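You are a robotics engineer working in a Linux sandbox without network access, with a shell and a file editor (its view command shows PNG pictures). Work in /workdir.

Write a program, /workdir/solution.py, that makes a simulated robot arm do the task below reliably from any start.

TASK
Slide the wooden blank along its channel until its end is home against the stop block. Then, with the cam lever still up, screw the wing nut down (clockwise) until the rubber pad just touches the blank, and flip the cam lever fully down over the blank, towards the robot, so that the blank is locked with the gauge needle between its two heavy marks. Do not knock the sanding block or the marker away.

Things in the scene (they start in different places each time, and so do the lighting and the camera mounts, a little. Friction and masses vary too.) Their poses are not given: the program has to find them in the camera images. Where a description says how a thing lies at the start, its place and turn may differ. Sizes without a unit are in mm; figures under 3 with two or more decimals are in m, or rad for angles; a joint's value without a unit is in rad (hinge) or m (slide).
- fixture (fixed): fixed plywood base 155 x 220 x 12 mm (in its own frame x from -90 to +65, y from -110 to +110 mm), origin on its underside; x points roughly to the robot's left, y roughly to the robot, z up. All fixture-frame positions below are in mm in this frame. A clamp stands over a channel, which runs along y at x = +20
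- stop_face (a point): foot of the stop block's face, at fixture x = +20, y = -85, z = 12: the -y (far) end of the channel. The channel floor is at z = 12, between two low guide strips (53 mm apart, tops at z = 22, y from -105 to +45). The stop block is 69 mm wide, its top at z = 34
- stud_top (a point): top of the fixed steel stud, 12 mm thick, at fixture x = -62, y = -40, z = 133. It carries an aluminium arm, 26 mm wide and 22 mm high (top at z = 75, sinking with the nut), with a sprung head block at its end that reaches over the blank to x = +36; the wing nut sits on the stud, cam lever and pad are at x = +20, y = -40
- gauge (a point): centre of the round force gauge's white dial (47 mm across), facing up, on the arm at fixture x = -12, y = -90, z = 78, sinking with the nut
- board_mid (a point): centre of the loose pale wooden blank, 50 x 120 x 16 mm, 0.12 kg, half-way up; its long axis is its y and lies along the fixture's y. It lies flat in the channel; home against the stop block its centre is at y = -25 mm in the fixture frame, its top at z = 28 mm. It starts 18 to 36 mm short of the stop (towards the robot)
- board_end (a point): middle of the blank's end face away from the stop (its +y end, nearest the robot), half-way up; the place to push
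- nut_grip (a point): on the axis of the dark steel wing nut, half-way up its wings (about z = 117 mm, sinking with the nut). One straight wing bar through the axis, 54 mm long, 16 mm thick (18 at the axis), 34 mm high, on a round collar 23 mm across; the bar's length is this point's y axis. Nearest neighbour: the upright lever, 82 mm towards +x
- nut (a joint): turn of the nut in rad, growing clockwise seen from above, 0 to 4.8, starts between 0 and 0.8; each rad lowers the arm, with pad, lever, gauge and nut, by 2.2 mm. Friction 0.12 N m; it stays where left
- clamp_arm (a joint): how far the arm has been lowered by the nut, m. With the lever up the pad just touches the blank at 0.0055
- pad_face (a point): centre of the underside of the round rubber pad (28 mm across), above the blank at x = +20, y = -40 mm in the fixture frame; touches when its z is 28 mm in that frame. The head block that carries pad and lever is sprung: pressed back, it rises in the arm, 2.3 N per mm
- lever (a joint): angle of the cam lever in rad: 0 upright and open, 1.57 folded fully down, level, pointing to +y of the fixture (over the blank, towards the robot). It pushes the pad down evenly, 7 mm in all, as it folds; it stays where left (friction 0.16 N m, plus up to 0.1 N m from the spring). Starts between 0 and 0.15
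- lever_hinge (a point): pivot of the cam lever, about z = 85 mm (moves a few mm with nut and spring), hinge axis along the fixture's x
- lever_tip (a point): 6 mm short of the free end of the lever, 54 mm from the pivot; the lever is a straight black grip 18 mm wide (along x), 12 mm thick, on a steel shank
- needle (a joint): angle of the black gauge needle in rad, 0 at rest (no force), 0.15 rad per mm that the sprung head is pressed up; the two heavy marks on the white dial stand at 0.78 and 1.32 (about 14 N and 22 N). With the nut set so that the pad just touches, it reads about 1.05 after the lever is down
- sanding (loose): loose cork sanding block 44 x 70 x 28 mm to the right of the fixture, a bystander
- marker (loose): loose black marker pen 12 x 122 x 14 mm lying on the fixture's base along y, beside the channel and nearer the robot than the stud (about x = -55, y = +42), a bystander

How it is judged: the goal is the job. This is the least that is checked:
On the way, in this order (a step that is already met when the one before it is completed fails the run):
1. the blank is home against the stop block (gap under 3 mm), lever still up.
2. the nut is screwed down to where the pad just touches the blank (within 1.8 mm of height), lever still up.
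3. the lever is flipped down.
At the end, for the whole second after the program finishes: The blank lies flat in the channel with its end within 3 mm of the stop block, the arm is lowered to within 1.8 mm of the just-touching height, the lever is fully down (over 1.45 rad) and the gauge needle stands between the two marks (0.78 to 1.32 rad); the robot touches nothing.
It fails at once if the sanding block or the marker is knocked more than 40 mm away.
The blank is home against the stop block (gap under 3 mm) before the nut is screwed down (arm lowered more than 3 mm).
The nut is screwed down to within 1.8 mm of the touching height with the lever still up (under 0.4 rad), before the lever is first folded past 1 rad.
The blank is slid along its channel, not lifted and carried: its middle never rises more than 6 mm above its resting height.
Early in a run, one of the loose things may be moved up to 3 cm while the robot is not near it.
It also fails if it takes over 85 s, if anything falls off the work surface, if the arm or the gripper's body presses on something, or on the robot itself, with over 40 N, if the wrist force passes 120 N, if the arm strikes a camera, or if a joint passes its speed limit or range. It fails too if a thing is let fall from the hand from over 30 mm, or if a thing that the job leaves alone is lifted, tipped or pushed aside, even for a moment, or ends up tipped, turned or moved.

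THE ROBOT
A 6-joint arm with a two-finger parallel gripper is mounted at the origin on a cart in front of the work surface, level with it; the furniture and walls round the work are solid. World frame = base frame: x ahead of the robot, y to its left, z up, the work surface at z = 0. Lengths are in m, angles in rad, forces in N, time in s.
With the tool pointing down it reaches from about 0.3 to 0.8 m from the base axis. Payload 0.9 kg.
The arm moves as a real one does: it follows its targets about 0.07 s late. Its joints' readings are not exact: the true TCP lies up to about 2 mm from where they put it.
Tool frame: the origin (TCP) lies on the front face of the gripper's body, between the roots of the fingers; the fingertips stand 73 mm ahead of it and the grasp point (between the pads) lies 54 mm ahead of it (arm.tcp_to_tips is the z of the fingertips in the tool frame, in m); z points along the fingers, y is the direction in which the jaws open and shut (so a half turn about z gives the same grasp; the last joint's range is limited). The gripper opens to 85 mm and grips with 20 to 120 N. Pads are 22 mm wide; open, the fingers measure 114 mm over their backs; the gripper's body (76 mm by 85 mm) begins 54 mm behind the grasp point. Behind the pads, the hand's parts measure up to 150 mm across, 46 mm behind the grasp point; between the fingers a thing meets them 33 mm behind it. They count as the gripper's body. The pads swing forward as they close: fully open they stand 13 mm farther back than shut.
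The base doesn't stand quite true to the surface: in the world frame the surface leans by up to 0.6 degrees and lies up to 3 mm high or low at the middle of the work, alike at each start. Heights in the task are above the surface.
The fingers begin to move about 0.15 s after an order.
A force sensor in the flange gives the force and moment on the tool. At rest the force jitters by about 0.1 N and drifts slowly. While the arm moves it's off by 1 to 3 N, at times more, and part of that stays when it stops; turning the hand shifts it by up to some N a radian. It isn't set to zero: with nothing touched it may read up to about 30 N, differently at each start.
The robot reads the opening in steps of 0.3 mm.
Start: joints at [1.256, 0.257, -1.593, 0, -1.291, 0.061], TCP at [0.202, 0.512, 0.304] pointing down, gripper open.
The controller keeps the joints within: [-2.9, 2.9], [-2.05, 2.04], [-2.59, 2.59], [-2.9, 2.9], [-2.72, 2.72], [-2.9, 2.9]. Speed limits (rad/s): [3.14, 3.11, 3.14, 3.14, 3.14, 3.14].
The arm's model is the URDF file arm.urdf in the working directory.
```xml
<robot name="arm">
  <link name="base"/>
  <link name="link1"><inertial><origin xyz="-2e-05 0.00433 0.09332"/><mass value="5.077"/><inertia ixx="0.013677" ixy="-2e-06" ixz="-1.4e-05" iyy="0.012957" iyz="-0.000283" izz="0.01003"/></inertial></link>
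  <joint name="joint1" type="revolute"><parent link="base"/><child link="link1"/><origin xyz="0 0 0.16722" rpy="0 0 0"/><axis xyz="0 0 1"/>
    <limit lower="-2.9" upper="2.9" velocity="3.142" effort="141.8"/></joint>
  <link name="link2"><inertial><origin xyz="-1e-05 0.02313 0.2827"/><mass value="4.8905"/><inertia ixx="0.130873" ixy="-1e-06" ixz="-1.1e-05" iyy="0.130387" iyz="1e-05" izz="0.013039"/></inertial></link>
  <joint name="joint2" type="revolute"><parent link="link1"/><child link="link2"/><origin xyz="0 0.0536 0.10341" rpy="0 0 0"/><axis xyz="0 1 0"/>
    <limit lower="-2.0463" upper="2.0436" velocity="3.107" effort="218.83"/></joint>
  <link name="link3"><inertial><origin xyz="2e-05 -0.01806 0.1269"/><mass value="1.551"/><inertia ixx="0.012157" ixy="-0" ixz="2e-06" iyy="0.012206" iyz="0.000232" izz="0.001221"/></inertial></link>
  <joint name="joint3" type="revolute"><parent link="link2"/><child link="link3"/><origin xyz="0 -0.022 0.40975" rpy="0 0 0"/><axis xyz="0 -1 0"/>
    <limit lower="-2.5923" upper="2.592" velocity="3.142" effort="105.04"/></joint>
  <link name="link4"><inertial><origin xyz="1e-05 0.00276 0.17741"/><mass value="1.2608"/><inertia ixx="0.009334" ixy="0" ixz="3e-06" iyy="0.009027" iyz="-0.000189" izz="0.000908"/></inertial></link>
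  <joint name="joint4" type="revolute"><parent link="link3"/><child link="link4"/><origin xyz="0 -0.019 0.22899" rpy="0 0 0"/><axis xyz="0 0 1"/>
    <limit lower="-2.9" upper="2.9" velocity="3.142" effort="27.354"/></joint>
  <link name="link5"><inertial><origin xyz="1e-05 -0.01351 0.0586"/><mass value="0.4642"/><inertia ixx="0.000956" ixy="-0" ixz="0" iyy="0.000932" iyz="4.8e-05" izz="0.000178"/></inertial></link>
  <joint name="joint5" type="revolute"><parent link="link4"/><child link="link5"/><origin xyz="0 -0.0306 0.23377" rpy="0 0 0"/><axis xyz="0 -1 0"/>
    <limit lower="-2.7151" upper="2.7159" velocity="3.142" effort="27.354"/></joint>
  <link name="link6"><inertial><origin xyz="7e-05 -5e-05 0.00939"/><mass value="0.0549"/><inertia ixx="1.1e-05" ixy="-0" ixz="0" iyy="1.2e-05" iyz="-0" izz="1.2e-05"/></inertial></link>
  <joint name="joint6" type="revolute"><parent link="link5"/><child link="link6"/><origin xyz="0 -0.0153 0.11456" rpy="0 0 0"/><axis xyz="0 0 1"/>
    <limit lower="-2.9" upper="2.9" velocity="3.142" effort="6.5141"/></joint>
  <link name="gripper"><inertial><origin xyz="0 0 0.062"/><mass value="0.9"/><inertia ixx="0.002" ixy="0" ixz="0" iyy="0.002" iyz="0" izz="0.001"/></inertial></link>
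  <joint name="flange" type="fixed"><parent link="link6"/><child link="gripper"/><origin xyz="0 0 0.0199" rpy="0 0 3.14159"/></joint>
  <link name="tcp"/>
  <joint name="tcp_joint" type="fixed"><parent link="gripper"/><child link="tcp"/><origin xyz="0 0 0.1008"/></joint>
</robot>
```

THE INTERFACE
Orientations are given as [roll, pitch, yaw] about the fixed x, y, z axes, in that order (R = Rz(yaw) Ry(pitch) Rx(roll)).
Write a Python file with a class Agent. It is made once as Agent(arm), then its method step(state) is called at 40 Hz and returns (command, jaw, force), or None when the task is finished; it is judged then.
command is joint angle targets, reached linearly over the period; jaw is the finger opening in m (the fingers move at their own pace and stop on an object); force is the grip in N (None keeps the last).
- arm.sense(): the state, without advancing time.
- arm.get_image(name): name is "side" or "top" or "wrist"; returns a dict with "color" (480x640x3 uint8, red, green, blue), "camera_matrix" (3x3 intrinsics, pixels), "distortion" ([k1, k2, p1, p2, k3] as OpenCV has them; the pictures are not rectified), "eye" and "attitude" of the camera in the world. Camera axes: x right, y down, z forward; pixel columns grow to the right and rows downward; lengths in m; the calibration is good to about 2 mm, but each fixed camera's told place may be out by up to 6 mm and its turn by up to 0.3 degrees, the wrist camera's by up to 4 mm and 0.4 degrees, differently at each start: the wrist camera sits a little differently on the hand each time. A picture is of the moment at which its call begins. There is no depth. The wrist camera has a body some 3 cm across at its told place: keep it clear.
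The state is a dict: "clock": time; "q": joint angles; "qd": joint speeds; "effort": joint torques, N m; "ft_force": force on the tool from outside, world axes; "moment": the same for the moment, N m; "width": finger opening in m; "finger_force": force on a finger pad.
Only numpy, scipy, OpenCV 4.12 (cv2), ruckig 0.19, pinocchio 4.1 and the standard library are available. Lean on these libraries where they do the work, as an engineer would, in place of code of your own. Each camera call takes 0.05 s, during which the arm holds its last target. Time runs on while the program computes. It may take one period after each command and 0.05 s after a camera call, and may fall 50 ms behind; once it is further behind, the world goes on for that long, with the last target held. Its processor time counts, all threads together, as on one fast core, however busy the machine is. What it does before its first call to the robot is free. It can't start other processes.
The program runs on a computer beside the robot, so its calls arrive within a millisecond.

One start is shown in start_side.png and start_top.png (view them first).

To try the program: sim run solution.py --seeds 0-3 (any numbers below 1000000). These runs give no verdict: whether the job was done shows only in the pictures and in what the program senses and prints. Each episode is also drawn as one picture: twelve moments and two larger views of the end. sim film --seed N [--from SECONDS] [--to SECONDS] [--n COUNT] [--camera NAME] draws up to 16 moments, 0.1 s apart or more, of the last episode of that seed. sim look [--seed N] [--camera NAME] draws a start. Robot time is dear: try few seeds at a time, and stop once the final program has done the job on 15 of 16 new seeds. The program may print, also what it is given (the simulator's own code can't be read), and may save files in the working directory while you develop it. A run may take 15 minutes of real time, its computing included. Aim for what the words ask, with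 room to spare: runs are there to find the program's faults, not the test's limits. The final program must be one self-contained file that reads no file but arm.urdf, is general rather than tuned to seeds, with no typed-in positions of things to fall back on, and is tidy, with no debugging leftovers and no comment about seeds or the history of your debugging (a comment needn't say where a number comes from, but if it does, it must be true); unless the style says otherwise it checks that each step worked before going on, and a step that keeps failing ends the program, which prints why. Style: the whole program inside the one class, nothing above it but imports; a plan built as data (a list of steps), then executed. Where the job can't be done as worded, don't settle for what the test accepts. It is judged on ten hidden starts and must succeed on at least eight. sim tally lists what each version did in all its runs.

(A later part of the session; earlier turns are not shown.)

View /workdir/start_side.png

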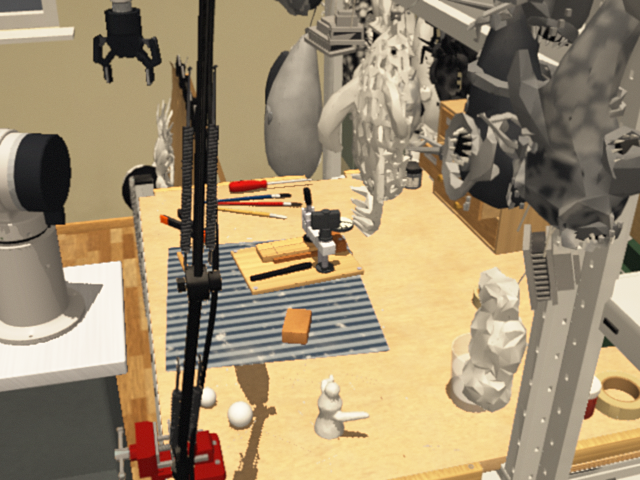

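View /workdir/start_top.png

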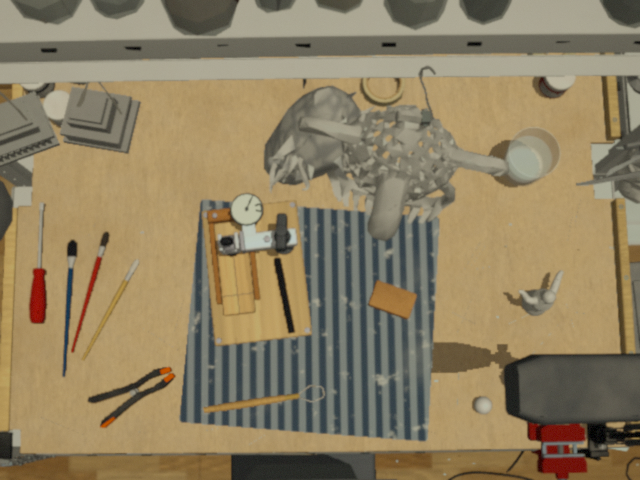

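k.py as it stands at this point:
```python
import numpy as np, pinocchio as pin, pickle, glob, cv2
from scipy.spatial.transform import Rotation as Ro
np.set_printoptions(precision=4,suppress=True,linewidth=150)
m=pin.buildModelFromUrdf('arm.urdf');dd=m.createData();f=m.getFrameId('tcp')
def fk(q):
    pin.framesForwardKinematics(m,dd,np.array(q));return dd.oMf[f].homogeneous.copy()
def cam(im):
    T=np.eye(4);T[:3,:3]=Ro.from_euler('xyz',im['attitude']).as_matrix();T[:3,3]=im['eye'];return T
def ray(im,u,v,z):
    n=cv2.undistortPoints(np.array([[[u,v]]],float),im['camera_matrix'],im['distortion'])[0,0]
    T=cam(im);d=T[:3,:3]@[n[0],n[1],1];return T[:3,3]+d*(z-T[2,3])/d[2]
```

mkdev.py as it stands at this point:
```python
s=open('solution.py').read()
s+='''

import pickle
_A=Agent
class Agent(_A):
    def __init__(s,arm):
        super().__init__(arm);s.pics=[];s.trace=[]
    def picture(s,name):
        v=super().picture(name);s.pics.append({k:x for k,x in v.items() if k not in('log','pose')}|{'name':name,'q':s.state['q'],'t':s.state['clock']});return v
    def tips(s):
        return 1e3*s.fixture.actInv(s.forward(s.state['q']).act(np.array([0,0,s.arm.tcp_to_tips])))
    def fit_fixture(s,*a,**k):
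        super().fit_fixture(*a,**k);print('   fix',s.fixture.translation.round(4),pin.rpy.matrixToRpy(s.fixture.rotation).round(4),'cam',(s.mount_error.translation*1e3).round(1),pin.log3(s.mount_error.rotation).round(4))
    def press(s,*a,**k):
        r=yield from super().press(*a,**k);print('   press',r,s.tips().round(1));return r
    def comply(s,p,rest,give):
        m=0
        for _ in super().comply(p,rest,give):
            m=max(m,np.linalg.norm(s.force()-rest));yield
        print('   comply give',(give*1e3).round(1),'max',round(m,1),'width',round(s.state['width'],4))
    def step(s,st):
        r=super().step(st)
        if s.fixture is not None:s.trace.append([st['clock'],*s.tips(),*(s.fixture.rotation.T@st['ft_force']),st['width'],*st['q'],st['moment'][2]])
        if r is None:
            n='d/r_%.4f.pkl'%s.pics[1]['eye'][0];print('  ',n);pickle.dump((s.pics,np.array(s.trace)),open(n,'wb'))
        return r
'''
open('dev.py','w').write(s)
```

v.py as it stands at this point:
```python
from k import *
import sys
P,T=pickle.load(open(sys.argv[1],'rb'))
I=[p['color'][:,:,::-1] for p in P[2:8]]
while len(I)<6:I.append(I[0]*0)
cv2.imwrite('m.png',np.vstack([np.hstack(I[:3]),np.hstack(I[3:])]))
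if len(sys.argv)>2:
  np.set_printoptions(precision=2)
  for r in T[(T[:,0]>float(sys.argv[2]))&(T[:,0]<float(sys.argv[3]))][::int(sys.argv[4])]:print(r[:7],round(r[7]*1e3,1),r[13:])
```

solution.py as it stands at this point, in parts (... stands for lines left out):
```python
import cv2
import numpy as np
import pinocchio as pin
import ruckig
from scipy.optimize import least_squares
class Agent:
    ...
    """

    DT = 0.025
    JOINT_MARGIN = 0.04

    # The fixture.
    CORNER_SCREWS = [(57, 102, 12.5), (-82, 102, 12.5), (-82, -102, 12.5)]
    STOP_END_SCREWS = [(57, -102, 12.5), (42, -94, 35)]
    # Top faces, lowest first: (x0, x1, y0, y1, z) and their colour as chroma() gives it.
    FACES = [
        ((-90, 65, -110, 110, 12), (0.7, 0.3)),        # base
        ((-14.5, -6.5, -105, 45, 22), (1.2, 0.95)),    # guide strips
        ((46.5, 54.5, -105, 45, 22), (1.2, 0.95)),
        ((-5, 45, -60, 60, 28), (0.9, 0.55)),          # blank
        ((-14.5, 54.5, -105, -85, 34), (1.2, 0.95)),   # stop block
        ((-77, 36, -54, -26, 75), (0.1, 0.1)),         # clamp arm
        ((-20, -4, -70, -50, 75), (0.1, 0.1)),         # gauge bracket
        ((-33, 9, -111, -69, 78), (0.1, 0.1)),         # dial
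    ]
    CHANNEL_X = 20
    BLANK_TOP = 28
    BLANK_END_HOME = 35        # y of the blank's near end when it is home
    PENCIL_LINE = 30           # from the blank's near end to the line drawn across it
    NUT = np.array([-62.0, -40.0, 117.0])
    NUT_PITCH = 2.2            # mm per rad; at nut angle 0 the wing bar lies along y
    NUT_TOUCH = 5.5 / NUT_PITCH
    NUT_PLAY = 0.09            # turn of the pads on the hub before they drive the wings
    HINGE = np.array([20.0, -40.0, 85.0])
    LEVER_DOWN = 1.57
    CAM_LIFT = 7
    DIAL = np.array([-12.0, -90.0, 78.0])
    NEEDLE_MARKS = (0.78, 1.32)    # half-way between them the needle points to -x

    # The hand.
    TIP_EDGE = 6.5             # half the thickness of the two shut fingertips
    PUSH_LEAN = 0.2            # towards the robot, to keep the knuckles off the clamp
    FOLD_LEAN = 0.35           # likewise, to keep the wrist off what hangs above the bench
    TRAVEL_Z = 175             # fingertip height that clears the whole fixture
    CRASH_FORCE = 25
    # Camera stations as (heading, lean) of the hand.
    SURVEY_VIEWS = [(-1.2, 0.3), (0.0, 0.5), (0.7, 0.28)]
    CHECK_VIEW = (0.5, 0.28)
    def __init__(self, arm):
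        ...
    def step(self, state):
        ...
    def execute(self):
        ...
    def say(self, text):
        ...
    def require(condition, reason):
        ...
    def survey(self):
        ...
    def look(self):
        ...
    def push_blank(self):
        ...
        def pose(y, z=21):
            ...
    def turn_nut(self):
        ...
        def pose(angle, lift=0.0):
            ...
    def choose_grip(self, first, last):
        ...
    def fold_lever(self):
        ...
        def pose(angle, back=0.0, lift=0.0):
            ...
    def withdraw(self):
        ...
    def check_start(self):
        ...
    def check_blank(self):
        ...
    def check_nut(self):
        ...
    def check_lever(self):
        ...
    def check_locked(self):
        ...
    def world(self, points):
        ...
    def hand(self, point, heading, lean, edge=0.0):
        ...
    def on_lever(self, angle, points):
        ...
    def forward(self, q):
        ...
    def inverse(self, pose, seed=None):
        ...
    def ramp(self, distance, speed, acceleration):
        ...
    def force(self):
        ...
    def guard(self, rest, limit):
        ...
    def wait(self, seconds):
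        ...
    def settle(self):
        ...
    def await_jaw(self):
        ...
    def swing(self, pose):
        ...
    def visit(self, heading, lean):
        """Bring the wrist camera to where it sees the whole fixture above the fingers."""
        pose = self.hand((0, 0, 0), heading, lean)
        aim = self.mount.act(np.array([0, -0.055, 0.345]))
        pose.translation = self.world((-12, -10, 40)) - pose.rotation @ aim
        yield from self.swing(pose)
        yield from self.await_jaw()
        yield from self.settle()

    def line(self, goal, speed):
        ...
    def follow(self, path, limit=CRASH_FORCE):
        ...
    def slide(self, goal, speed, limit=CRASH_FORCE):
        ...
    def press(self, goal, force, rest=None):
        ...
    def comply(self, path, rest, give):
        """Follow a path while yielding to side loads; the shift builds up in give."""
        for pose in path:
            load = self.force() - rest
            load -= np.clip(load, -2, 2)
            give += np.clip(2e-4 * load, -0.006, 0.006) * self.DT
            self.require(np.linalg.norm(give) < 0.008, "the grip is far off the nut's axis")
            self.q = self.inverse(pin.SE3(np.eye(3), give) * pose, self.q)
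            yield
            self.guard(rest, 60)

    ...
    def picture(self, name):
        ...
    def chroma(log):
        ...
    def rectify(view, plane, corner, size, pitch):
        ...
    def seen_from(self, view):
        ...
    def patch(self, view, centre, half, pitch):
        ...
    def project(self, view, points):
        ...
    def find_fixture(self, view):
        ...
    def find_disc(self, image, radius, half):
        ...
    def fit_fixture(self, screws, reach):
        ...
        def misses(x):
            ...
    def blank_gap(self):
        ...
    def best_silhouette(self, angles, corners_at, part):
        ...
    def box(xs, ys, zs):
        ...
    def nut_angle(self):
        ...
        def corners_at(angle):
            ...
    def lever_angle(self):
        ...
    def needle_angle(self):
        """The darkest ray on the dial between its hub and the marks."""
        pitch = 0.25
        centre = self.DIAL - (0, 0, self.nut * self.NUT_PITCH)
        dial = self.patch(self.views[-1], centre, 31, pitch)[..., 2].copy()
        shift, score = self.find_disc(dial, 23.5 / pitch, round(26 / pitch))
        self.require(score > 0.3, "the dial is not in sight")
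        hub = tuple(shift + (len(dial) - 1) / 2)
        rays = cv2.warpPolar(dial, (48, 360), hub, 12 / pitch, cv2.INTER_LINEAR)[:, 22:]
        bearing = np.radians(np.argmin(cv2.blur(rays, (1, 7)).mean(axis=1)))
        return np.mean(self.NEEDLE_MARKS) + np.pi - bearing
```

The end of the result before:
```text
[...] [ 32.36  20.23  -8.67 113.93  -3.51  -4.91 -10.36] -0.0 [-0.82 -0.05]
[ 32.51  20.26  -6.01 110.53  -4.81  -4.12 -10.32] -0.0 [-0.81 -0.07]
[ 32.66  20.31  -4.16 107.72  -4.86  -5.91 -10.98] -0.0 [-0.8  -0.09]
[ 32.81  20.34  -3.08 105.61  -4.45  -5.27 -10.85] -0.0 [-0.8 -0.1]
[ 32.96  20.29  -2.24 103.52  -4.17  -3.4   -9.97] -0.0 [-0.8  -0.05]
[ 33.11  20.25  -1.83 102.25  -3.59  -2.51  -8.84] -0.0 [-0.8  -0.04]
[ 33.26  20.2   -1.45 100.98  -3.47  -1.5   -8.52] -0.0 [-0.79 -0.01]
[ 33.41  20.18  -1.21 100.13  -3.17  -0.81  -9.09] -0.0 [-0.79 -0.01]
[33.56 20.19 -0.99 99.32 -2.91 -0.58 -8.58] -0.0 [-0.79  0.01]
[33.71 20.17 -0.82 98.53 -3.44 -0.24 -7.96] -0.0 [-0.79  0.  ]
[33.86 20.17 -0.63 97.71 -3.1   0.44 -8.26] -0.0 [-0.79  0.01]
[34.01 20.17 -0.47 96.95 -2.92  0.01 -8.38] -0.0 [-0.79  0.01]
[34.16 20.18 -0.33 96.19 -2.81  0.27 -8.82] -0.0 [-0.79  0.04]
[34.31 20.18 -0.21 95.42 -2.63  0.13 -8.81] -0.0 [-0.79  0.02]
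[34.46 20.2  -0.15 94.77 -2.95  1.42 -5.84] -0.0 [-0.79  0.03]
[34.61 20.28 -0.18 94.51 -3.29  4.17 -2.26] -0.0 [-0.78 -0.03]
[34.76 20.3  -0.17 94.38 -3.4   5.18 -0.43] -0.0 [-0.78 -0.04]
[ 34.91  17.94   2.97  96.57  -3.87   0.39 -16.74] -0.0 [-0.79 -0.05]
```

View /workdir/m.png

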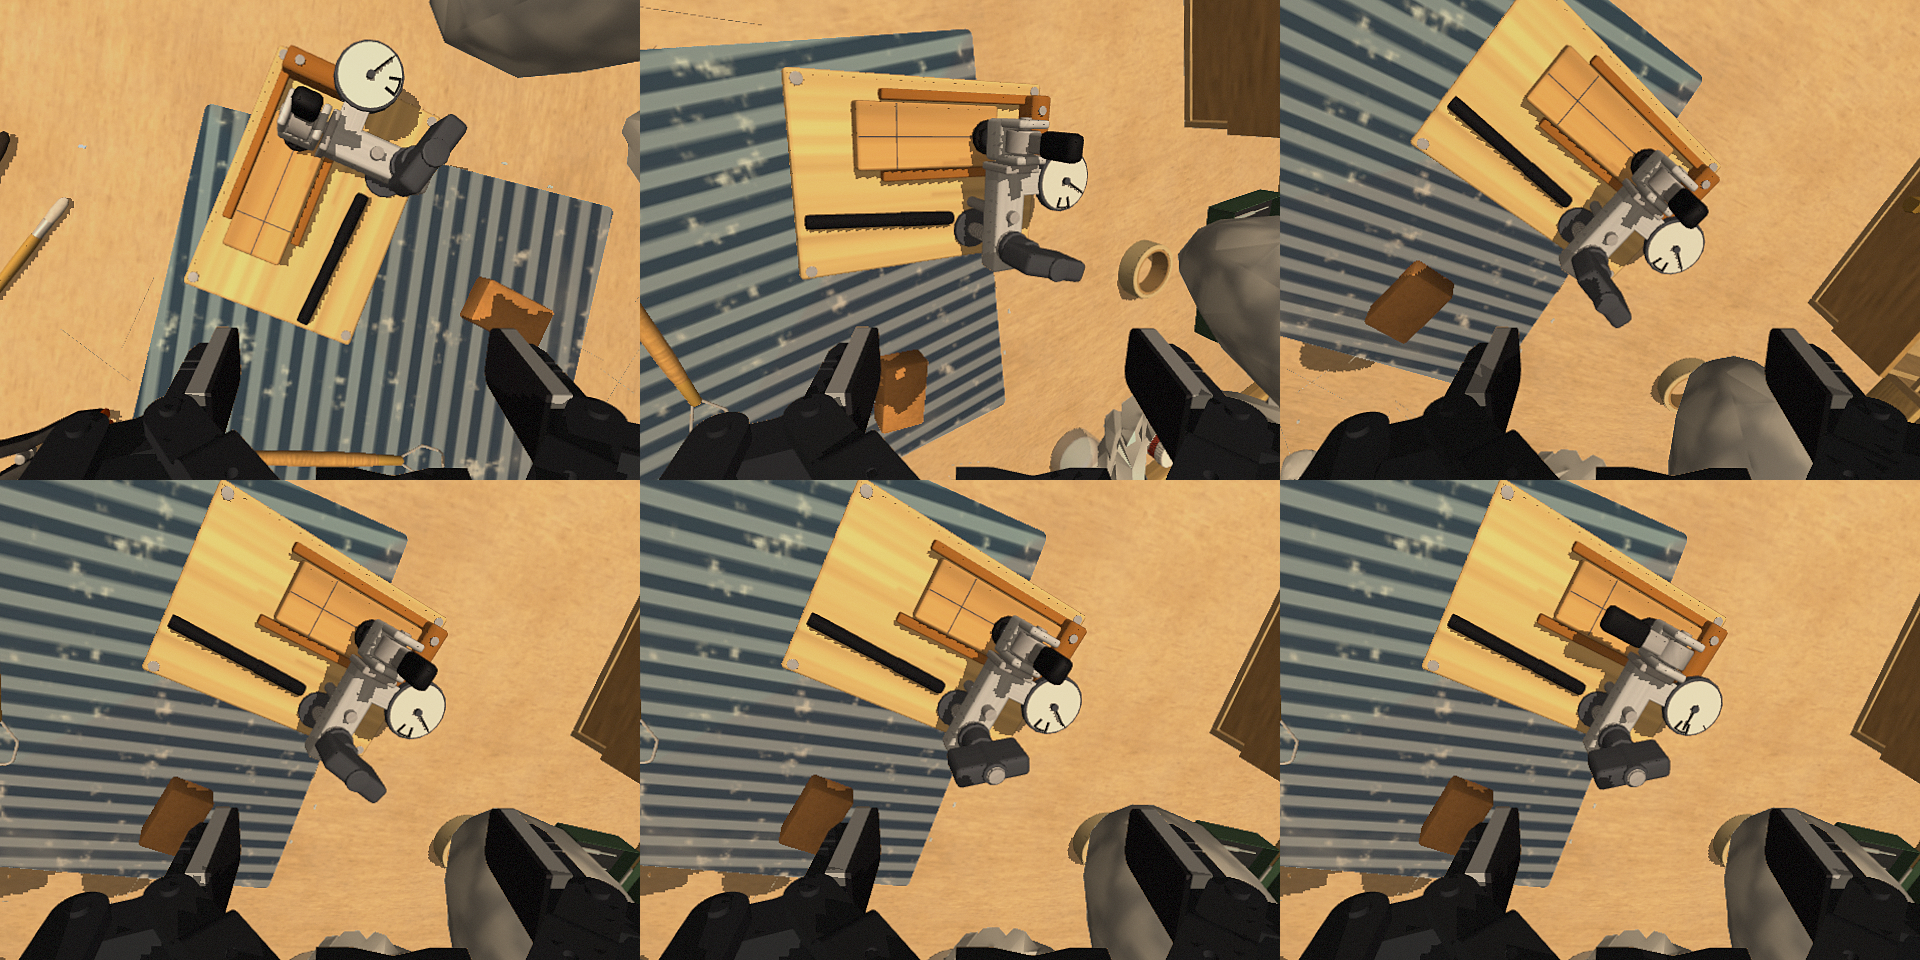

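```bash
cd /workdir; cat > off.py <<'E'
from k import *
import solution,sys
class Arm:
    tcp_to_tips=.0726
    def get_image(s,n):return s.im
def load(fn):
    P,T=pickle.load(open(fn,'rb'));arm=Arm();a=solution.Agent(arm);V=[]
    for p in P:arm.im=p;V.append(a.picture('x'))
    a.fixture=a.find_fixture(V[1]);a.views=V[2:5];a.fit_fixture(a.CORNER_SCREWS,24);a.fit_fixture(a.CORNER_SCREWS+a.STOP_END_SCREWS,5)
    return a,V
def show(p):return np.clip(np.exp(p)-12,0,255).astype(np.uint8)[:,:,::-1].copy()
if __name__=='__main__':
  a,V=load(sys.argv[1])
  for v in V[2:6]:
    for s in a.CORNER_SCREWS+a.STOP_END_SCREWS:
        sh,sc=a.find_disc(-a.chroma(a.patch(v,s,11,.25))[...,0],4.1/.25,24);print(sh/4,round(sc,2),end=' | ')
    print()
  o=[]
  for i,n in ((2,.31),(5,.31),(6,2.6),(7,2.6)):
    a.views=[V[i]];a.nut=n;p=a.patch(V[i],a.DIAL-(0,0,n*2.2),31,.25);sh,sc=a.find_disc(p[...,2].copy(),94,104);print(sh/4,sc,a.needle_angle())
    I=show(p);cv2.circle(I,tuple((sh+124).astype(int)),94,(0,0,255));cv2.circle(I,tuple((sh+124).astype(int)),2,(0,0,255));o.append(cv2.resize(I,None,fx=1.8,fy=1.8))
  cv2.imwrite('m.png',np.hstack(o))
E
python3 off.py d/r_0.3162.pkl
```

View /workdir/m.png

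```text
[0.5 0. ] 0.93 | [-0.25  0.  ] 0.91 | [-0.5  1. ] 0.5 | [2.5 1. ] 0.64 | [-0.5   0.25] 0.97 | 
[0.75 0.  ] 0.94 | [0. 0.] 0.88 | [2.5  2.25] 0.33 | [2.   0.75] 0.75 | [0. 0.] 0.95 | 
[-5.    2.25] 0.42 | [-0.25 -0.25] 0.9 | [-0.25  1.25] 0.4 | [1.75 1.  ] 0.73 | [-0.25  0.25] 0.92 | 
[0.5 0. ] 0.94 | [-0.25 -0.25] 0.89 | [-0.25  1.25] 0.55 | [1.5 1. ] 0.75 | [-0.5   0.25] 0.95 | 
[0.   1.75] 0.6512622237205505 -0.014650843716541573
[-0.25  1.75] 0.5520482063293457 -0.03210413623648467
[-0.5  1.5] 0.5693498849868774 0.002802448803402413
[0.   1.75] 0.6272756457328796 0.8754670748005666
```

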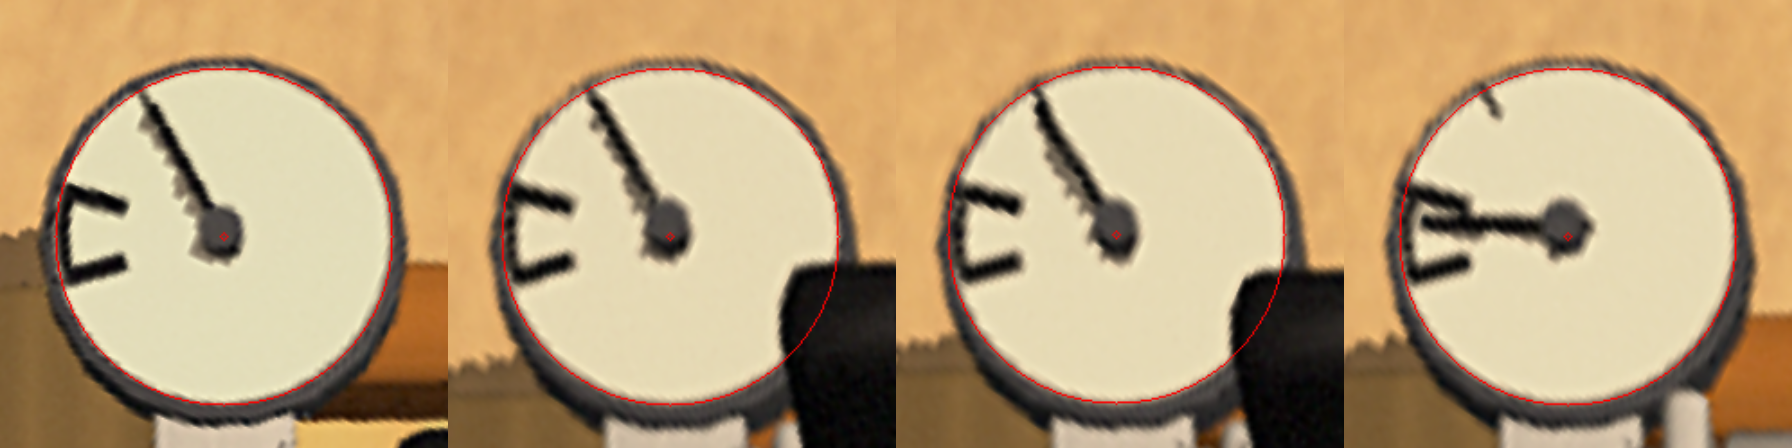

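```bash
cd /workdir; python3 - <<'E'
s=open('solution.py').read()
s=s.replace("(42, -94, 35)","(41.5, -95, 35)").replace("TIP_EDGE = 6.5 ","TIP_EDGE = 10.5").replace("[0, -0.055, 0.345]","[0, -0.04, 0.345]")
s=s.replace("np.clip(load, -2, 2)","np.clip(load, -5, 5)")
i=s.index("        hub = tuple(shift")
s=s[:i]+'''        # The needle stands above the dial, so parallax shifts its hub a little.
        hubs = shift + (len(dial) - 1) / 2 + np.mgrid[-10:11:2, -10:11:2].reshape(2, -1).T
        rays = [cv2.warpPolar(dial, (80, 360), tuple(hub), 20 / pitch, cv2.INTER_LINEAR)
                for hub in hubs]
        shade = np.array(rays)[:, :, 16:].mean(axis=2)
        bearing = np.radians(np.argmin(shade.min(axis=0)))
        return np.mean(self.NEEDLE_MARKS) + np.pi - bearing
'''
s=s.replace("The darkest ray on the dial between its hub and the marks.","The darkest ray from the middle of the dial.")
open('solution.py','w').write(s)
E
python3 off.py d/r_0.3162.pkl; python3 mkdev.py; sim run dev.py --seeds 6-8
```

```text
[ 0.5  -0.25] 0.93 | [-0.5  0. ] 0.91 | [-1.25  0.75] 0.5 | [2.   0.25] 0.64 | [-0.25  0.5 ] 0.96 | 
[ 0.75 -0.25] 0.94 | [-0.25  0.  ] 0.88 | [1.75 1.75] 0.33 | [ 1.5  -0.25] 0.74 | [0.25 0.  ] 0.94 | 
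[-5.    1.75] 0.43 | [-0.5  0. ] 0.9 | [-0.75  0.75] 0.4 | [1.5 0. ] 0.73 | [-0.25  0.25] 0.93 | 
[ 0.5  -0.25] 0.94 | [-0.25  0.  ] 0.89 | [-1.    0.75] 0.55 | [1.25 0.  ] 0.75 | [-0.5   0.25] 0.95 | 
[-0.75  1.25] 0.6529509425163269 0.002802448803402413
[-1.  1.] 0.5537305474281311 0.002802448803402413
[-1.  1.] 0.5709410309791565 0.055162326363231706
[-0.75  1.  ] 0.6291878819465637 1.0499999999999998
seed 6: ran (37.05 s, 3.17 s of it while the program computed)
  peaks (forces smoothed over 0.04 s; joint_speed as a share of its limit): {'wrist_N': 9.43, 'joint_speed': 0.6}
  printed:
       fix [0.5466 0.0019 0.0019] [3.7000e-03 8.0000e-04 1.5009e+00] cam [-1.6 -0.6  3.5] [0.0015 0.0002 0.0004]
       fix [0.5461 0.0019 0.0015] [0.0066 0.0035 1.5026] cam [-1.5 -0.5  2.6] [ 0.0009 -0.0003  0.0007]
    [  7.6 s] locate the fixture: done, gap 29.2 mm, nut 0.52 rad, lever 0.04 rad
       press True [20.  44.7 18.9]
    [ 16.8 s] slide the blank home: try 1 failed, the blank is 13.5 mm short of the stop
       press True [20.  44.5 19. ]
    [ 25.8 s] slide the blank home: try 2 failed, the blank is 12.8 mm short of the stop
       press True [20.  44.4 19. ]
    [ 34.9 s] slide the blank home: try 3 failed, the blank is 6.8 mm short of the stop
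    [ 35.5 s] giving up, could not slide the blank home: the blank is 6.8 mm short of the stop
       d/r_0.3143.pkl
seed 7: ran (38.83 s, 3.9 s of it while the program computed)
  peaks (forces smoothed over 0.04 s; joint_speed as a share of its limit): {'wrist_N': 13.83, 'joint_speed': 0.6}
  printed:
       fix [0.557  0.1163 0.0013] [8.0000e-04 4.0000e-04 1.4163e+00] cam [-0.  -0.8  4.4] [0.002  0.0003 0.0003]
       fix [0.556  0.1166 0.0008] [0.0066 0.0024 1.4162] cam [-0.6 -0.5  1.9] [0.0016 0.0016 0.0009]
    [  7.7 s] locate the fixture: done, gap 33.8 mm, nut 0.22 rad, lever 0.06 rad
       press True [20.  45.8 18.8]
    [ 17.3 s] slide the blank home: done, gap 0.2 mm
       comply give [-0.  -0.5  0.3] max 21.7 width 0.0172
       comply give [-0.  -3.3 -0.2] max 13.7 width 0.0172
    [ 27.2 s] screw the nut down: done, nut 2.65 rad, lever 0.06 rad
       press True [20.3 -3.1 94.9]
    [ 37.0 s] fold the lever: done, lever 1.54 rad
    [ 37.4 s] inspect the clamp: done, gap 0.0 mm, needle 1.02 rad
       d/r_0.3311.pkl
seed 8: ran (37.18 s, 3.36 s of it while the program computed)
  peaks (forces smoothed over 0.04 s; joint_speed as a share of its limit): {'wrist_N': 14.83, 'joint_speed': 0.61}
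  printed:
       fix [0.4814 0.1238 0.0017] [2.8000e-03 9.0000e-04 1.7439e+00] cam [-0.4 -0.8  2.2] [ 0.0015 -0.0003  0.0003]
       fix [0.481  0.1238 0.0014] [0.0035 0.0026 1.7459] cam [-0.4 -1.   1.7] [ 0.0004 -0.0004  0.0001]
    [  7.5 s] locate the fixture: done, gap 25.0 mm, nut 0.73 rad, lever 0.08 rad
       press True [19.9 45.9 18.8]
    [ 16.5 s] slide the blank home: done, gap 0.2 mm
       comply give [-0.  -0.2  0.4] max 18.4 width 0.0172
       comply give [-0.6 -0.3 -0.9] max 13.8 width 0.0172
    [ 25.8 s] screw the nut down: done, nut 2.62 rad, lever 0.06 rad
       press True [20.  -2.7 94.8]
    [ 35.4 s] fold the lever: done, lever 1.54 rad
    [ 35.8 s] inspect the clamp: done, gap 0.2 mm, needle 1.00 rad
       d/r_0.3053.pkl
seed 6 drawn, picture: /workdir/pics/film_10_6.png
seed 7 drawn, picture: /workdir/pics/film_10_7.png
seed 8 drawn, picture: /workdir/pics/film_10_8.png
3 run
```

```bash
cd /workdir; python3 v.py d/r_0.3143.pkl; cp m.png m2.png; python3 - <<'E'
from off import *
o=[]
for f in sorted(glob.glob('d/r_*')):
    a,V=load(f);print(f)
    for v in V[2:6]:
        for s in a.CORNER_SCREWS+a.STOP_END_SCREWS:
            sh,sc=a.find_disc(-a.chroma(a.patch(v,s,11,.25))[...,0],4.1/.25,24);print(sh/4,round(sc,2),end=' | ')
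        print()
    for v in (V[4],V[5],V[-1]):o.append(show(a.rectify(v,a.seen_from(v),(-10,-20,28),(150,300),.4)))
cv2.imwrite('m.png',np.hstack(o))
E
```

View /workdir/m2.png

View /workdir/m.png

```text
d/r_0.3053.pkl
[ 0.75 -0.25] 0.92 | [-0.5  -0.25] 0.87 | [-0.75  0.5 ] 0.92 | [2.25 0.25] 0.63 | [0.25 0.5 ] 0.97 | 
[ 0.5  -0.25] 0.93 | [-0.25 -0.25] 0.81 | [-1.  0.] 0.37 | [1.25 0.  ] 0.76 | [0.   0.25] 0.94 | 
[0. 0.] 0.93 | [-0.75 -0.25] 0.87 | [-0.75  0.5 ] 0.44 | [1. 0.] 0.75 | [-0.5   0.25] 0.95 | 
[0. 0.] 0.94 | [-0.5  -0.25] 0.85 | [-0.75  0.25] 0.73 | [0.75 0.  ] 0.77 | [-0.25  0.25] 0.95 | 
d/r_0.3143.pkl
[0.5 0. ] 0.9 | [-0.5  -0.25] 0.88 | [-0.75  0.5 ] 0.91 | [2.   0.25] 0.63 | [0.   0.25] 0.97 | 
[ 0.75 -0.25] 0.93 | [-0.5  0. ] 0.88 | [-1.25  1.  ] 0.35 | [1.   0.25] 0.77 | [0.  0.5] 0.95 | 
[ 0.25 -0.5 ] 0.74 | [-0.5  -0.25] 0.87 | [-1.    0.25] 0.4 | [1.25 0.  ] 0.7 | [-0.25  0.25] 0.96 | 
[ 0.5 -0.5] 0.94 | [-0.5  -0.25] 0.87 | [-0.75  0.  ] 0.63 | [0.75 0.25] 0.76 | [-0.25  0.25] 0.96 | 
d/r_0.3162.pkl
[ 0.5  -0.25] 0.93 | [-0.5  0. ] 0.91 | [-1.25  0.75] 0.5 | [2.   0.25] 0.64 | [-0.25  0.5 ] 0.96 | 
[ 0.75 -0.25] 0.94 | [-0.25  0.  ] 0.88 | [1.75 1.75] 0.33 | [ 1.5  -0.25] 0.74 | [0.25 0.  ] 0.94 | 
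[-5.    1.75] 0.43 | [-0.5  0. ] 0.9 | [-0.75  0.75] 0.4 | [1.5 0. ] 0.73 | [-0.25  0.25] 0.93 | 
[ 0.5  -0.25] 0.94 | [-0.25  0.  ] 0.89 | [-1.    0.75] 0.55 | [1.25 0.  ] 0.75 | [-0.5   0.25] 0.95 | 
d/r_0.3311.pkl
[0.5 0. ] 0.91 | [-0.75  0.  ] 0.91 | [-1.25  0.25] 0.46 | [1.75 0.5 ] 0.61 | [-0.25  0.5 ] 0.97 | 
[ 0.5  -0.25] 0.91 | [-0.25  0.  ] 0.87 | [-1.25  0.  ] 0.36 | [0.75 0.  ] 0.77 | [0.  0.5] 0.94 | 
[ 0.   -0.25] 0.95 | [-0.75 -0.25] 0.84 | [-1.5 -0.5] 0.42 | [0.75 0.  ] 0.74 | [-0.5   0.25] 0.95 | 
[ 0.25 -0.25] 0.95 | [-0.75 -0.25] 0.84 | [-1.25 -0.25] 0.65 | [0.5 0. ] 0.78 | [-0.5   0.25] 0.95 |
```

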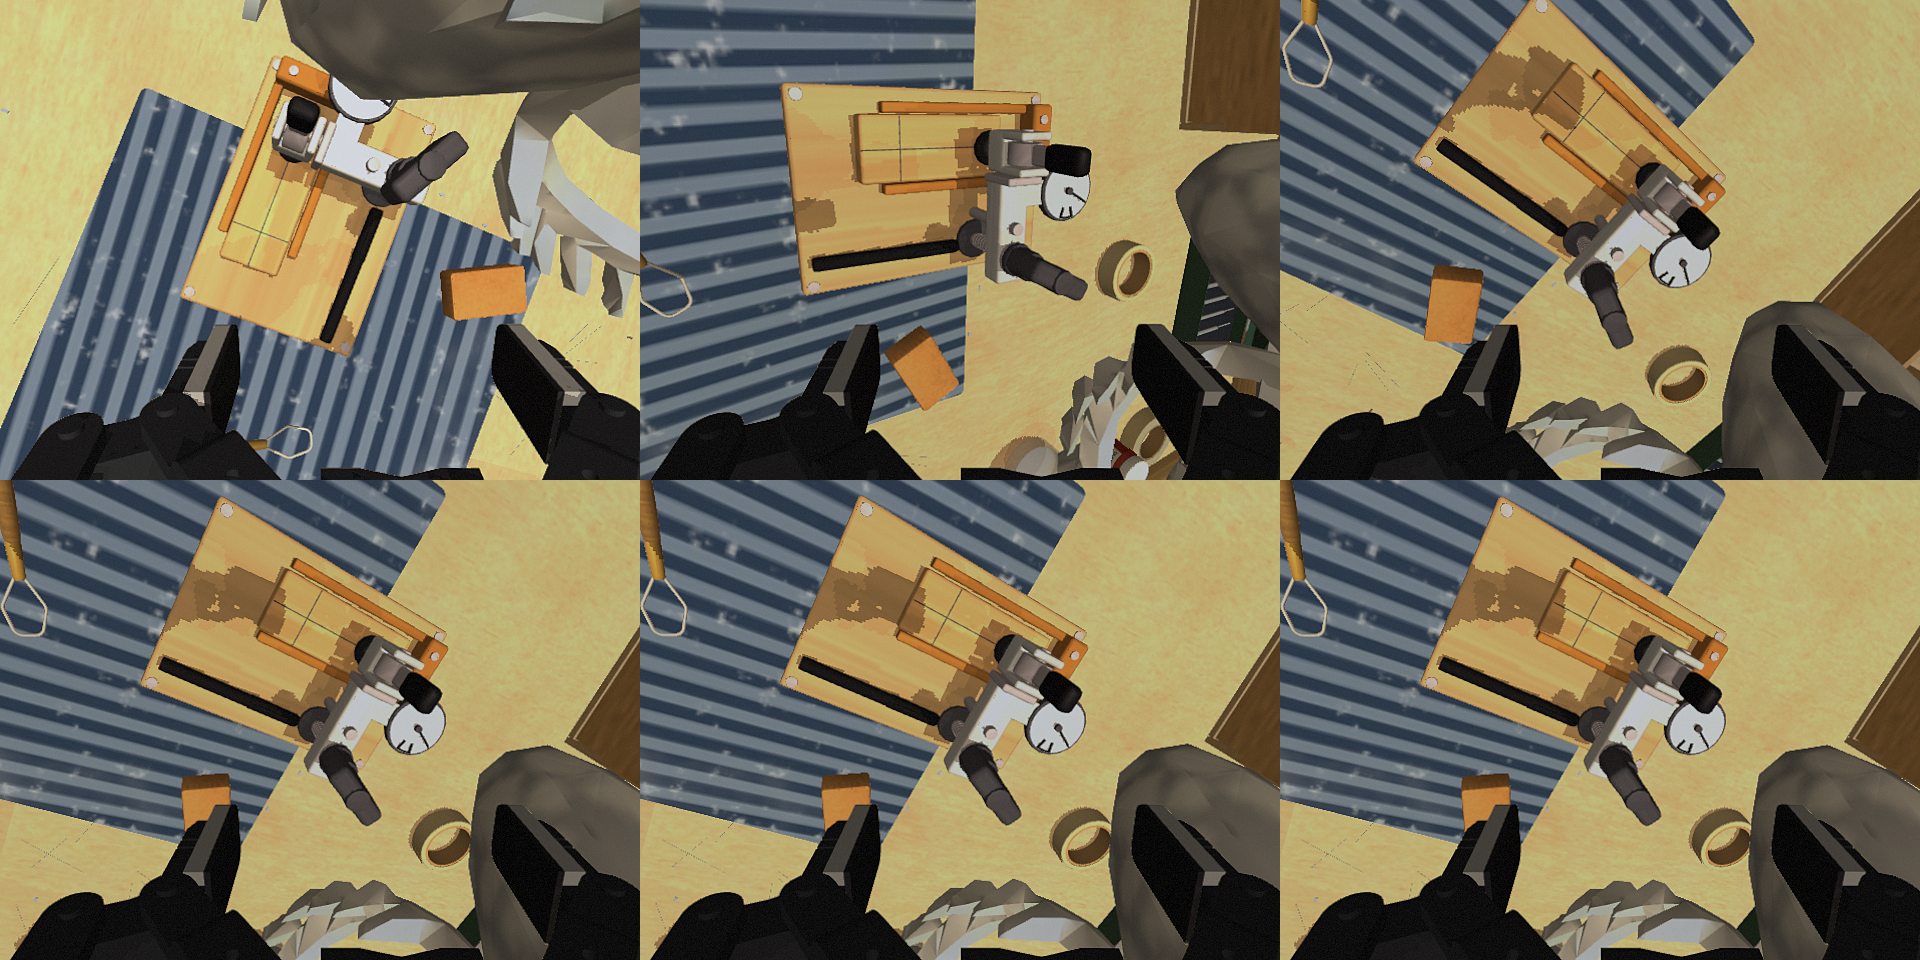

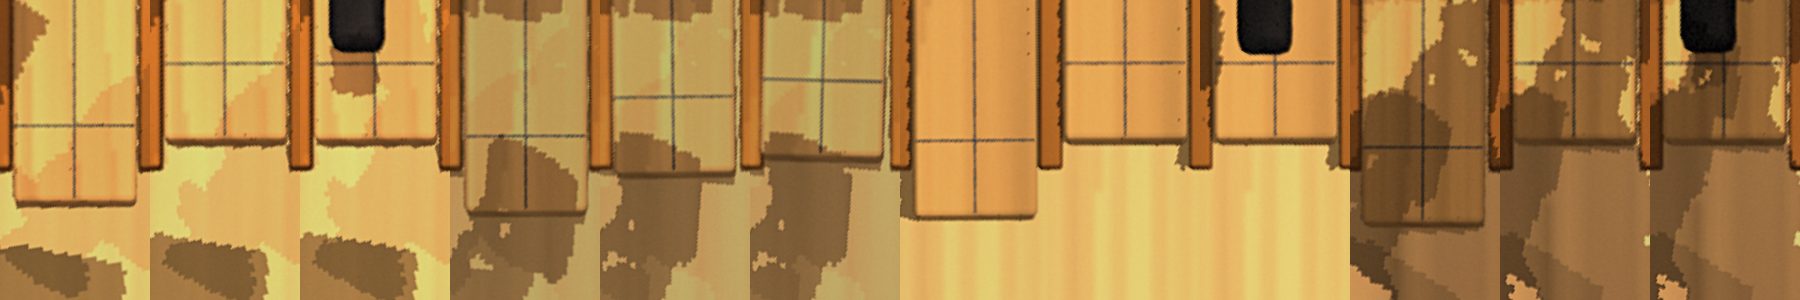

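```bash
cd /workdir; python3 v.py d/r_0.3143.pkl 12.4 15.2 2; sim film --seed 6 --from 13.0 --to 14.8 --n 16 --camera wrist
```

```text
[12.41 19.99 52.96 18.91 13.86  8.98  2.25] -0.0 [-1.29  0.27]
[12.46 19.99 51.53 18.9  13.94  8.22  1.85] -0.0 [-1.29  0.27]
[12.51 19.97 50.48 18.85 14.02  7.93  2.17] -0.0 [-1.29  0.27]
[12.56 19.95 50.13 18.79 13.65  8.09  2.74] -0.0 [-1.29  0.28]
[12.61 19.96 50.15 18.77 13.43  8.07  2.74] -0.0 [-1.29  0.28]
[12.66 19.96 50.16 18.78 13.53  7.86  2.61] -0.0 [-1.29  0.28]
[12.71 19.93 50.16 18.77 13.63  7.87  2.72] -0.0 [-1.29  0.27]
[12.76 19.95 50.18 18.76 13.7   7.98  2.68] -0.0 [-1.29  0.29]
[12.81 19.95 50.13 18.8  13.82  7.98  2.51] -0.0 [-1.29  0.27]
[12.86 19.94 50.17 18.76 13.57  7.67  2.55] -0.0 [-1.29  0.28]
[12.91 19.94 50.14 18.79 13.57  8.28  2.18] -0.0 [-1.29  0.29]
[12.96 19.97 50.01 18.93 13.57  7.61  1.66] -0.0 [-1.29  0.28]
[13.01 20.05 49.64 19.11 13.55  8.44  1.45] -0.0 [-1.29  0.28]
[13.06 20.19 49.22 19.22 13.51  7.8   1.15] -0.0 [-1.29  0.28]
[13.11 20.15 48.94 19.19 13.52  8.38  2.32] -0.0 [-1.29  0.27]
[13.16 20.11 48.71 19.16 13.67  8.7   2.5 ] -0.0 [-1.29  0.29]
[13.21 20.05 48.42 19.14 13.74  8.2   2.77] -0.0 [-1.29  0.3 ]
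[13.26 20.04 48.13 19.14 13.69  8.53  2.83] -0.0 [-1.29  0.27]
[13.31 20.03 47.89 19.1  13.09  8.7   3.53] -0.0 [-1.29  0.27]
[13.36 20.02 47.65 19.09 13.41  8.98  3.67] -0.0 [-1.29  0.27]
[13.41 20.01 47.39 19.08 13.33  9.2   3.85] -0.0 [-1.29  0.26]
[13.46 20.   47.16 19.07 13.8   9.11  3.56] -0.0 [-1.29  0.29]
[13.51 20.02 46.89 19.06 13.89  8.92  3.94] -0.0 [-1.29  0.28]
[13.56 20.   46.64 19.06 13.43  8.96  4.14] -0.0 [-1.29  0.26]
[13.61 20.01 46.42 19.02 13.6   9.18  4.75] -0.0 [-1.29  0.27]
[13.66 20.02 46.17 19.03 13.16  9.5   4.87] -0.0 [-1.29  0.26]
[13.71 20.01 45.91 19.05 13.3   9.53  4.62] -0.0 [-1.29  0.26]
[13.76 20.02 45.65 19.05 13.33  9.43  5.09] -0.0 [-1.29  0.26]
[13.81 20.02 45.42 19.02 13.39  9.41  5.28] -0.0 [-1.29  0.27]
[13.86 20.02 45.18 19.01 13.18  9.47  5.57] -0.0 [-1.29  0.27]
[13.91 20.04 44.93 19.01 13.06  9.56  5.59] -0.0 [-1.29  0.26]
[13.96 20.01 44.75 19.   13.65 10.42  5.75] -0.0 [-1.3   0.27]
[14.01 20.   44.71 18.93 13.57 11.24  7.23] -0.0 [-1.3   0.28]
[14.06 19.98 44.68 18.88 13.81 12.31  8.28] -0.0 [-1.3   0.28]
[14.11 19.98 44.63 18.87 14.04 13.25  9.4 ] -0.0 [-1.3   0.28]
[14.16 19.98 44.64 18.86 14.18 12.77  9.56] -0.0 [-1.3   0.29]
[14.21 19.98 44.63 18.87 14.31 12.9   9.37] -0.0 [-1.3   0.29]
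[14.26 19.93 44.99 18.79 14.97  6.96  9.41] 0.0 [-1.3   0.34]
[14.31 19.74 46.11 18.79 15.19  5.54  7.72] 0.0 [-1.29  0.3 ]
[14.36 19.26 48.77 18.72 13.28  4.85  8.23] 0.0 [-1.29  0.31]
[14.41 18.95 51.79 18.74 14.55  6.75  7.92] 0.0 [-1.29  0.3 ]
[14.46 18.84 54.63 18.79 14.83  6.02  7.07] 0.0 [-1.29  0.31]
[14.51 18.8  56.7  18.84 14.12  6.16  6.72] 0.0 [-1.29  0.28]
[14.56 18.77 57.62 18.87 13.61  5.98  6.71] 0.0 [-1.29  0.3 ]
[14.61 18.77 57.89 18.85 13.54  5.46  6.82] 0.0 [-1.28  0.27]
[14.66 18.84 58.29 18.93 12.91  5.87  5.2 ] 0.0 [-1.28  0.28]
[14.71 19.01 59.2  19.52 13.34  5.83  1.2 ] 0.0 [-1.28  0.28]
[14.76 18.83 61.31 21.4  13.62  7.19  0.58] 0.0 [-1.28  0.3 ]
[14.81 18.75 62.81 25.87 13.93  6.81  0.16] 0.0 [-1.29  0.28]
[14.86 18.71 63.86 32.89 13.62  7.65  0.55] 0.0 [-1.29  0.29]
[14.91 18.72 65.38 41.69 14.11  7.91  0.14] 0.0 [-1.29  0.29]
[14.96 18.64 67.73 51.78 13.35  8.64  0.28] 0.0 [-1.29  0.28]
[15.01 18.44 70.64 62.83 13.44  8.04  1.  ] 0.0 [-1.29  0.29]
[15.06 18.35 73.05 74.81 12.79  8.07  1.64] 0.0 [-1.3   0.28]
[15.11 18.41 74.8  87.34 14.78  7.5   2.08] 0.0 [-1.3   0.29]
[15.16 18.47 76.52 99.82 15.19  6.77  1.43] 0.0 [-1.3   0.28]
picture: /workdir/pics/part_0_6.png
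```

View /workdir/pics/part_0_6.png

```bash
cd /workdir; python3 v.py d/r_0.3143.pkl 10.4 12.4 3; python3 v.py d/r_0.3311.pkl 12.4 15.2 4
```

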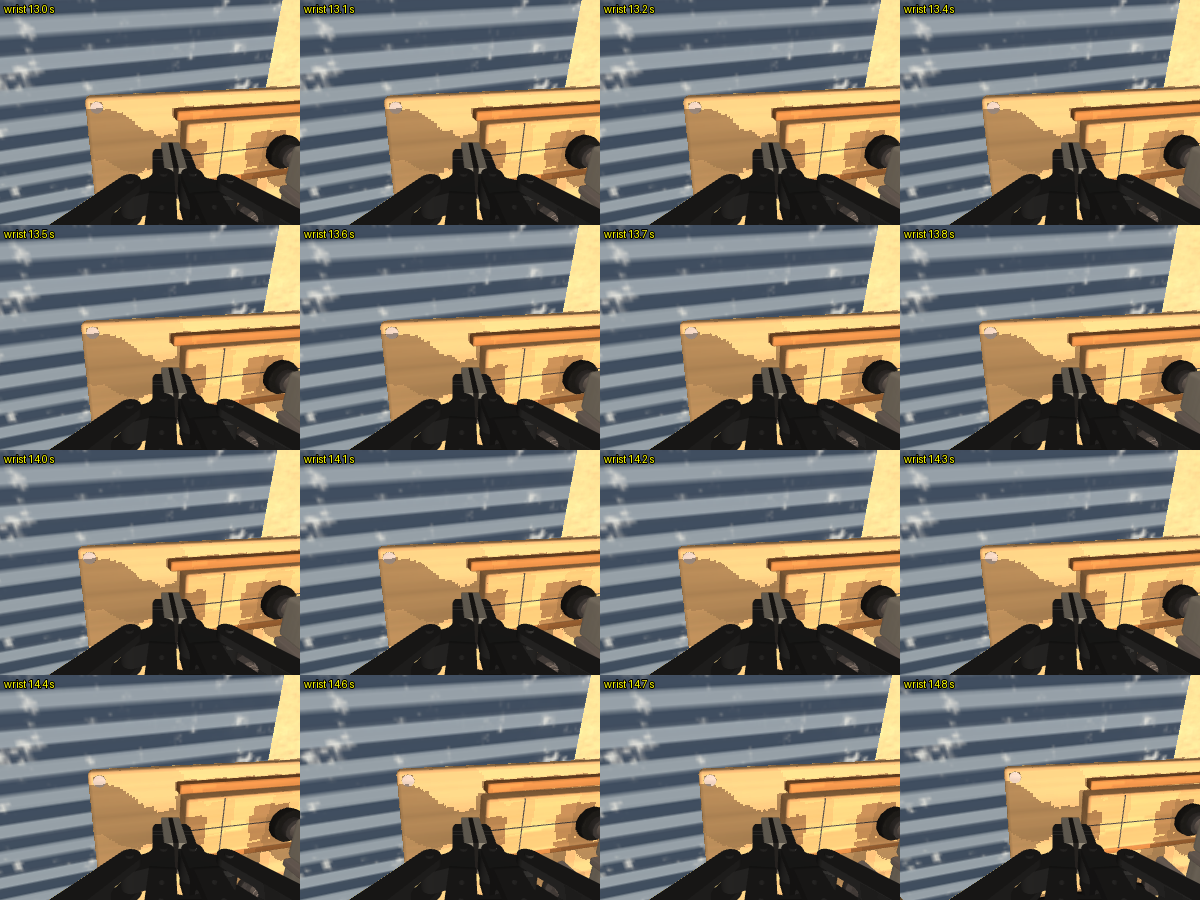

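```text
[10.41 20.94 88.43 43.24 13.73  8.65  2.02] 0.0 [-1.27  0.28]
[10.48 20.81 87.66 42.84 14.86  7.87  2.62] 0.0 [-1.27  0.3 ]
[10.56 20.6  87.55 40.3  13.96  7.67  2.55] 0.0 [-1.27  0.29]
[10.63 20.32 88.07 36.62 13.31  8.14  2.3 ] 0.0 [-1.27  0.28]
[10.71 20.13 88.41 33.1  12.7   7.26  2.02] 0.0 [-1.27  0.27]
[10.78 20.03 88.51 29.92 13.45  7.84  1.86] 0.0 [-1.27  0.28]
[10.86 20.01 88.54 26.89 13.7   7.67  2.6 ] 0.0 [-1.26  0.29]
[10.93 20.01 88.53 23.95 13.45  8.63  2.15] 0.0 [-1.26  0.27]
[11.01 20.   88.56 21.04 14.46  8.04  2.14] 0.0 [-1.26  0.29]
[11.08 19.92 88.85 18.86 13.65  7.63  2.11] 0.0 [-1.26  0.25]
[11.16 19.88 88.93 18.38 13.73  7.64  2.35] 0.0 [-1.26  0.28]
[11.23 19.71 89.01 18.16 13.91  7.49  2.52] 0.0 [-1.26  0.28]
[11.31 19.43 88.09 17.63 13.71  7.67  1.63] 0.0 [-1.26  0.28]
[11.38 19.54 84.81 17.94 14.29  8.5   1.52] 0.0 [-1.26  0.28]
[11.46 19.65 81.57 18.37 14.35  8.4   2.62] 0.0 [-1.27  0.29]
[11.53 19.55 79.12 18.55 13.97  7.69  2.1 ] 0.0 [-1.27  0.28]
[11.61 19.61 76.77 18.68 14.29  7.91  1.93] 0.0 [-1.27  0.29]
[11.68 19.71 74.56 18.74 13.76  7.75  1.55] -0.0 [-1.27  0.28]
[11.76 19.78 72.41 18.74 14.74  7.91  2.12] -0.0 [-1.27  0.29]
[11.83 19.85 70.16 18.78 13.54  7.87  1.45] -0.0 [-1.28  0.29]
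[11.91 19.88 67.9  18.81 13.6   8.47  1.6 ] -0.0 [-1.28  0.26]
[11.98 19.93 65.64 18.84 13.68  9.02  1.81] -0.0 [-1.28  0.3 ]
[12.06 19.95 63.4  18.86 13.64  9.33  1.83] -0.0 [-1.28  0.27]
[12.13 19.97 61.15 18.88 13.54  8.26  1.49] -0.0 [-1.28  0.27]
[12.21 19.96 58.91 18.89 13.71  8.8   1.9 ] -0.0 [-1.28  0.27]
[12.28 19.99 56.67 18.9  13.21  8.46  1.18] -0.0 [-1.29  0.26]
[12.36 19.99 54.44 18.9  12.74  7.8   2.43] -0.0 [-1.29  0.25]
[12.43 19.93 72.32 18.82 -9.18 -2.63  0.94] -0.0 [-0.84  0.01]
[12.53 19.96 69.34 18.86 -9.2  -2.59  1.12] -0.0 [-0.85  0.  ]
[12.62 19.96 66.36 18.87 -7.38 -3.07  1.44] -0.0 [-0.85  0.01]
[12.72 19.98 63.37 18.89 -8.31 -2.77  1.92] -0.0 [-0.86  0.02]
[12.82 20.   60.39 18.92 -8.64 -2.74  1.38] -0.0 [-0.86  0.01]
[12.93 20.   57.43 18.9  -8.45 -2.27  1.48] -0.0 [-0.87  0.01]
[13.03 20.   54.46 18.89 -8.56 -2.62  1.81] -0.0 [-0.87 -0.  ]
[13.12 19.99 51.51 18.91 -8.97 -2.54  1.77] -0.0 [-0.88 -0.01]
[13.22 19.9  50.08 18.8  -9.06 -2.59  2.06] -0.0 [-0.88  0.02]
[13.32 19.92 50.09 18.8  -8.9  -3.39  1.9 ] -0.0 [-0.88  0.  ]
[13.43 19.92 50.09 18.8  -8.8  -2.9   2.18] -0.0 [-0.88  0.01]
[13.53 19.89 50.11 18.78 -9.   -2.94  1.9 ] -0.0 [-0.88  0.  ]
[13.62 19.98 50.02 18.92 -8.95 -3.03  1.27] -0.0 [-0.88  0.01]
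[13.72 20.17 49.39 19.14 -9.29 -2.52  0.86] -0.0 [-0.88  0.02]
[13.82 20.12 48.82 19.06 -8.98 -2.77  1.6 ] -0.0 [-0.88  0.01]
[13.93 20.09 48.26 19.03 -9.35 -2.59  1.64] -0.0 [-0.88  0.01]
[14.03 20.05 47.71 19.02 -8.31 -2.59  1.9 ] -0.0 [-0.88  0.  ]
[14.12 20.04 47.23 18.99 -8.67 -2.59  2.02] -0.0 [-0.88 -0.  ]
[14.22 20.01 46.75 18.94 -9.21 -1.85  2.  ] -0.0 [-0.88  0.01]
[14.32 20.01 46.24 18.95 -9.45 -2.1   2.2 ] -0.0 [-0.88  0.01]
[14.43 19.98 45.95 18.89 -8.85 -0.65  3.67] -0.0 [-0.88  0.03]
[14.53 19.97 45.83 18.83 -8.5   2.15  5.12] -0.0 [-0.89  0.03]
[14.62 19.94 45.75 18.74 -8.36  4.15  7.57] -0.0 [-0.89  0.05]
[14.72 19.92 45.76 18.72 -8.42  4.35  7.81] -0.0 [-0.89  0.06]
[14.82 19.16 48.08 17.79 -8.96 -4.42  1.69] -0.0 [-0.88 -0.  ]
[14.93 18.31 54.58 17.13 -8.23 -3.6   2.53] 0.0 [-0.87 -0.02]
[15.03 18.95 59.26 18.13 -8.93 -3.28  1.1 ] 0.0 [-0.86 -0.  ]
[15.12 19.78 59.98 18.96 -8.77 -4.31  1.29] 0.0 [-0.86  0.01]
```

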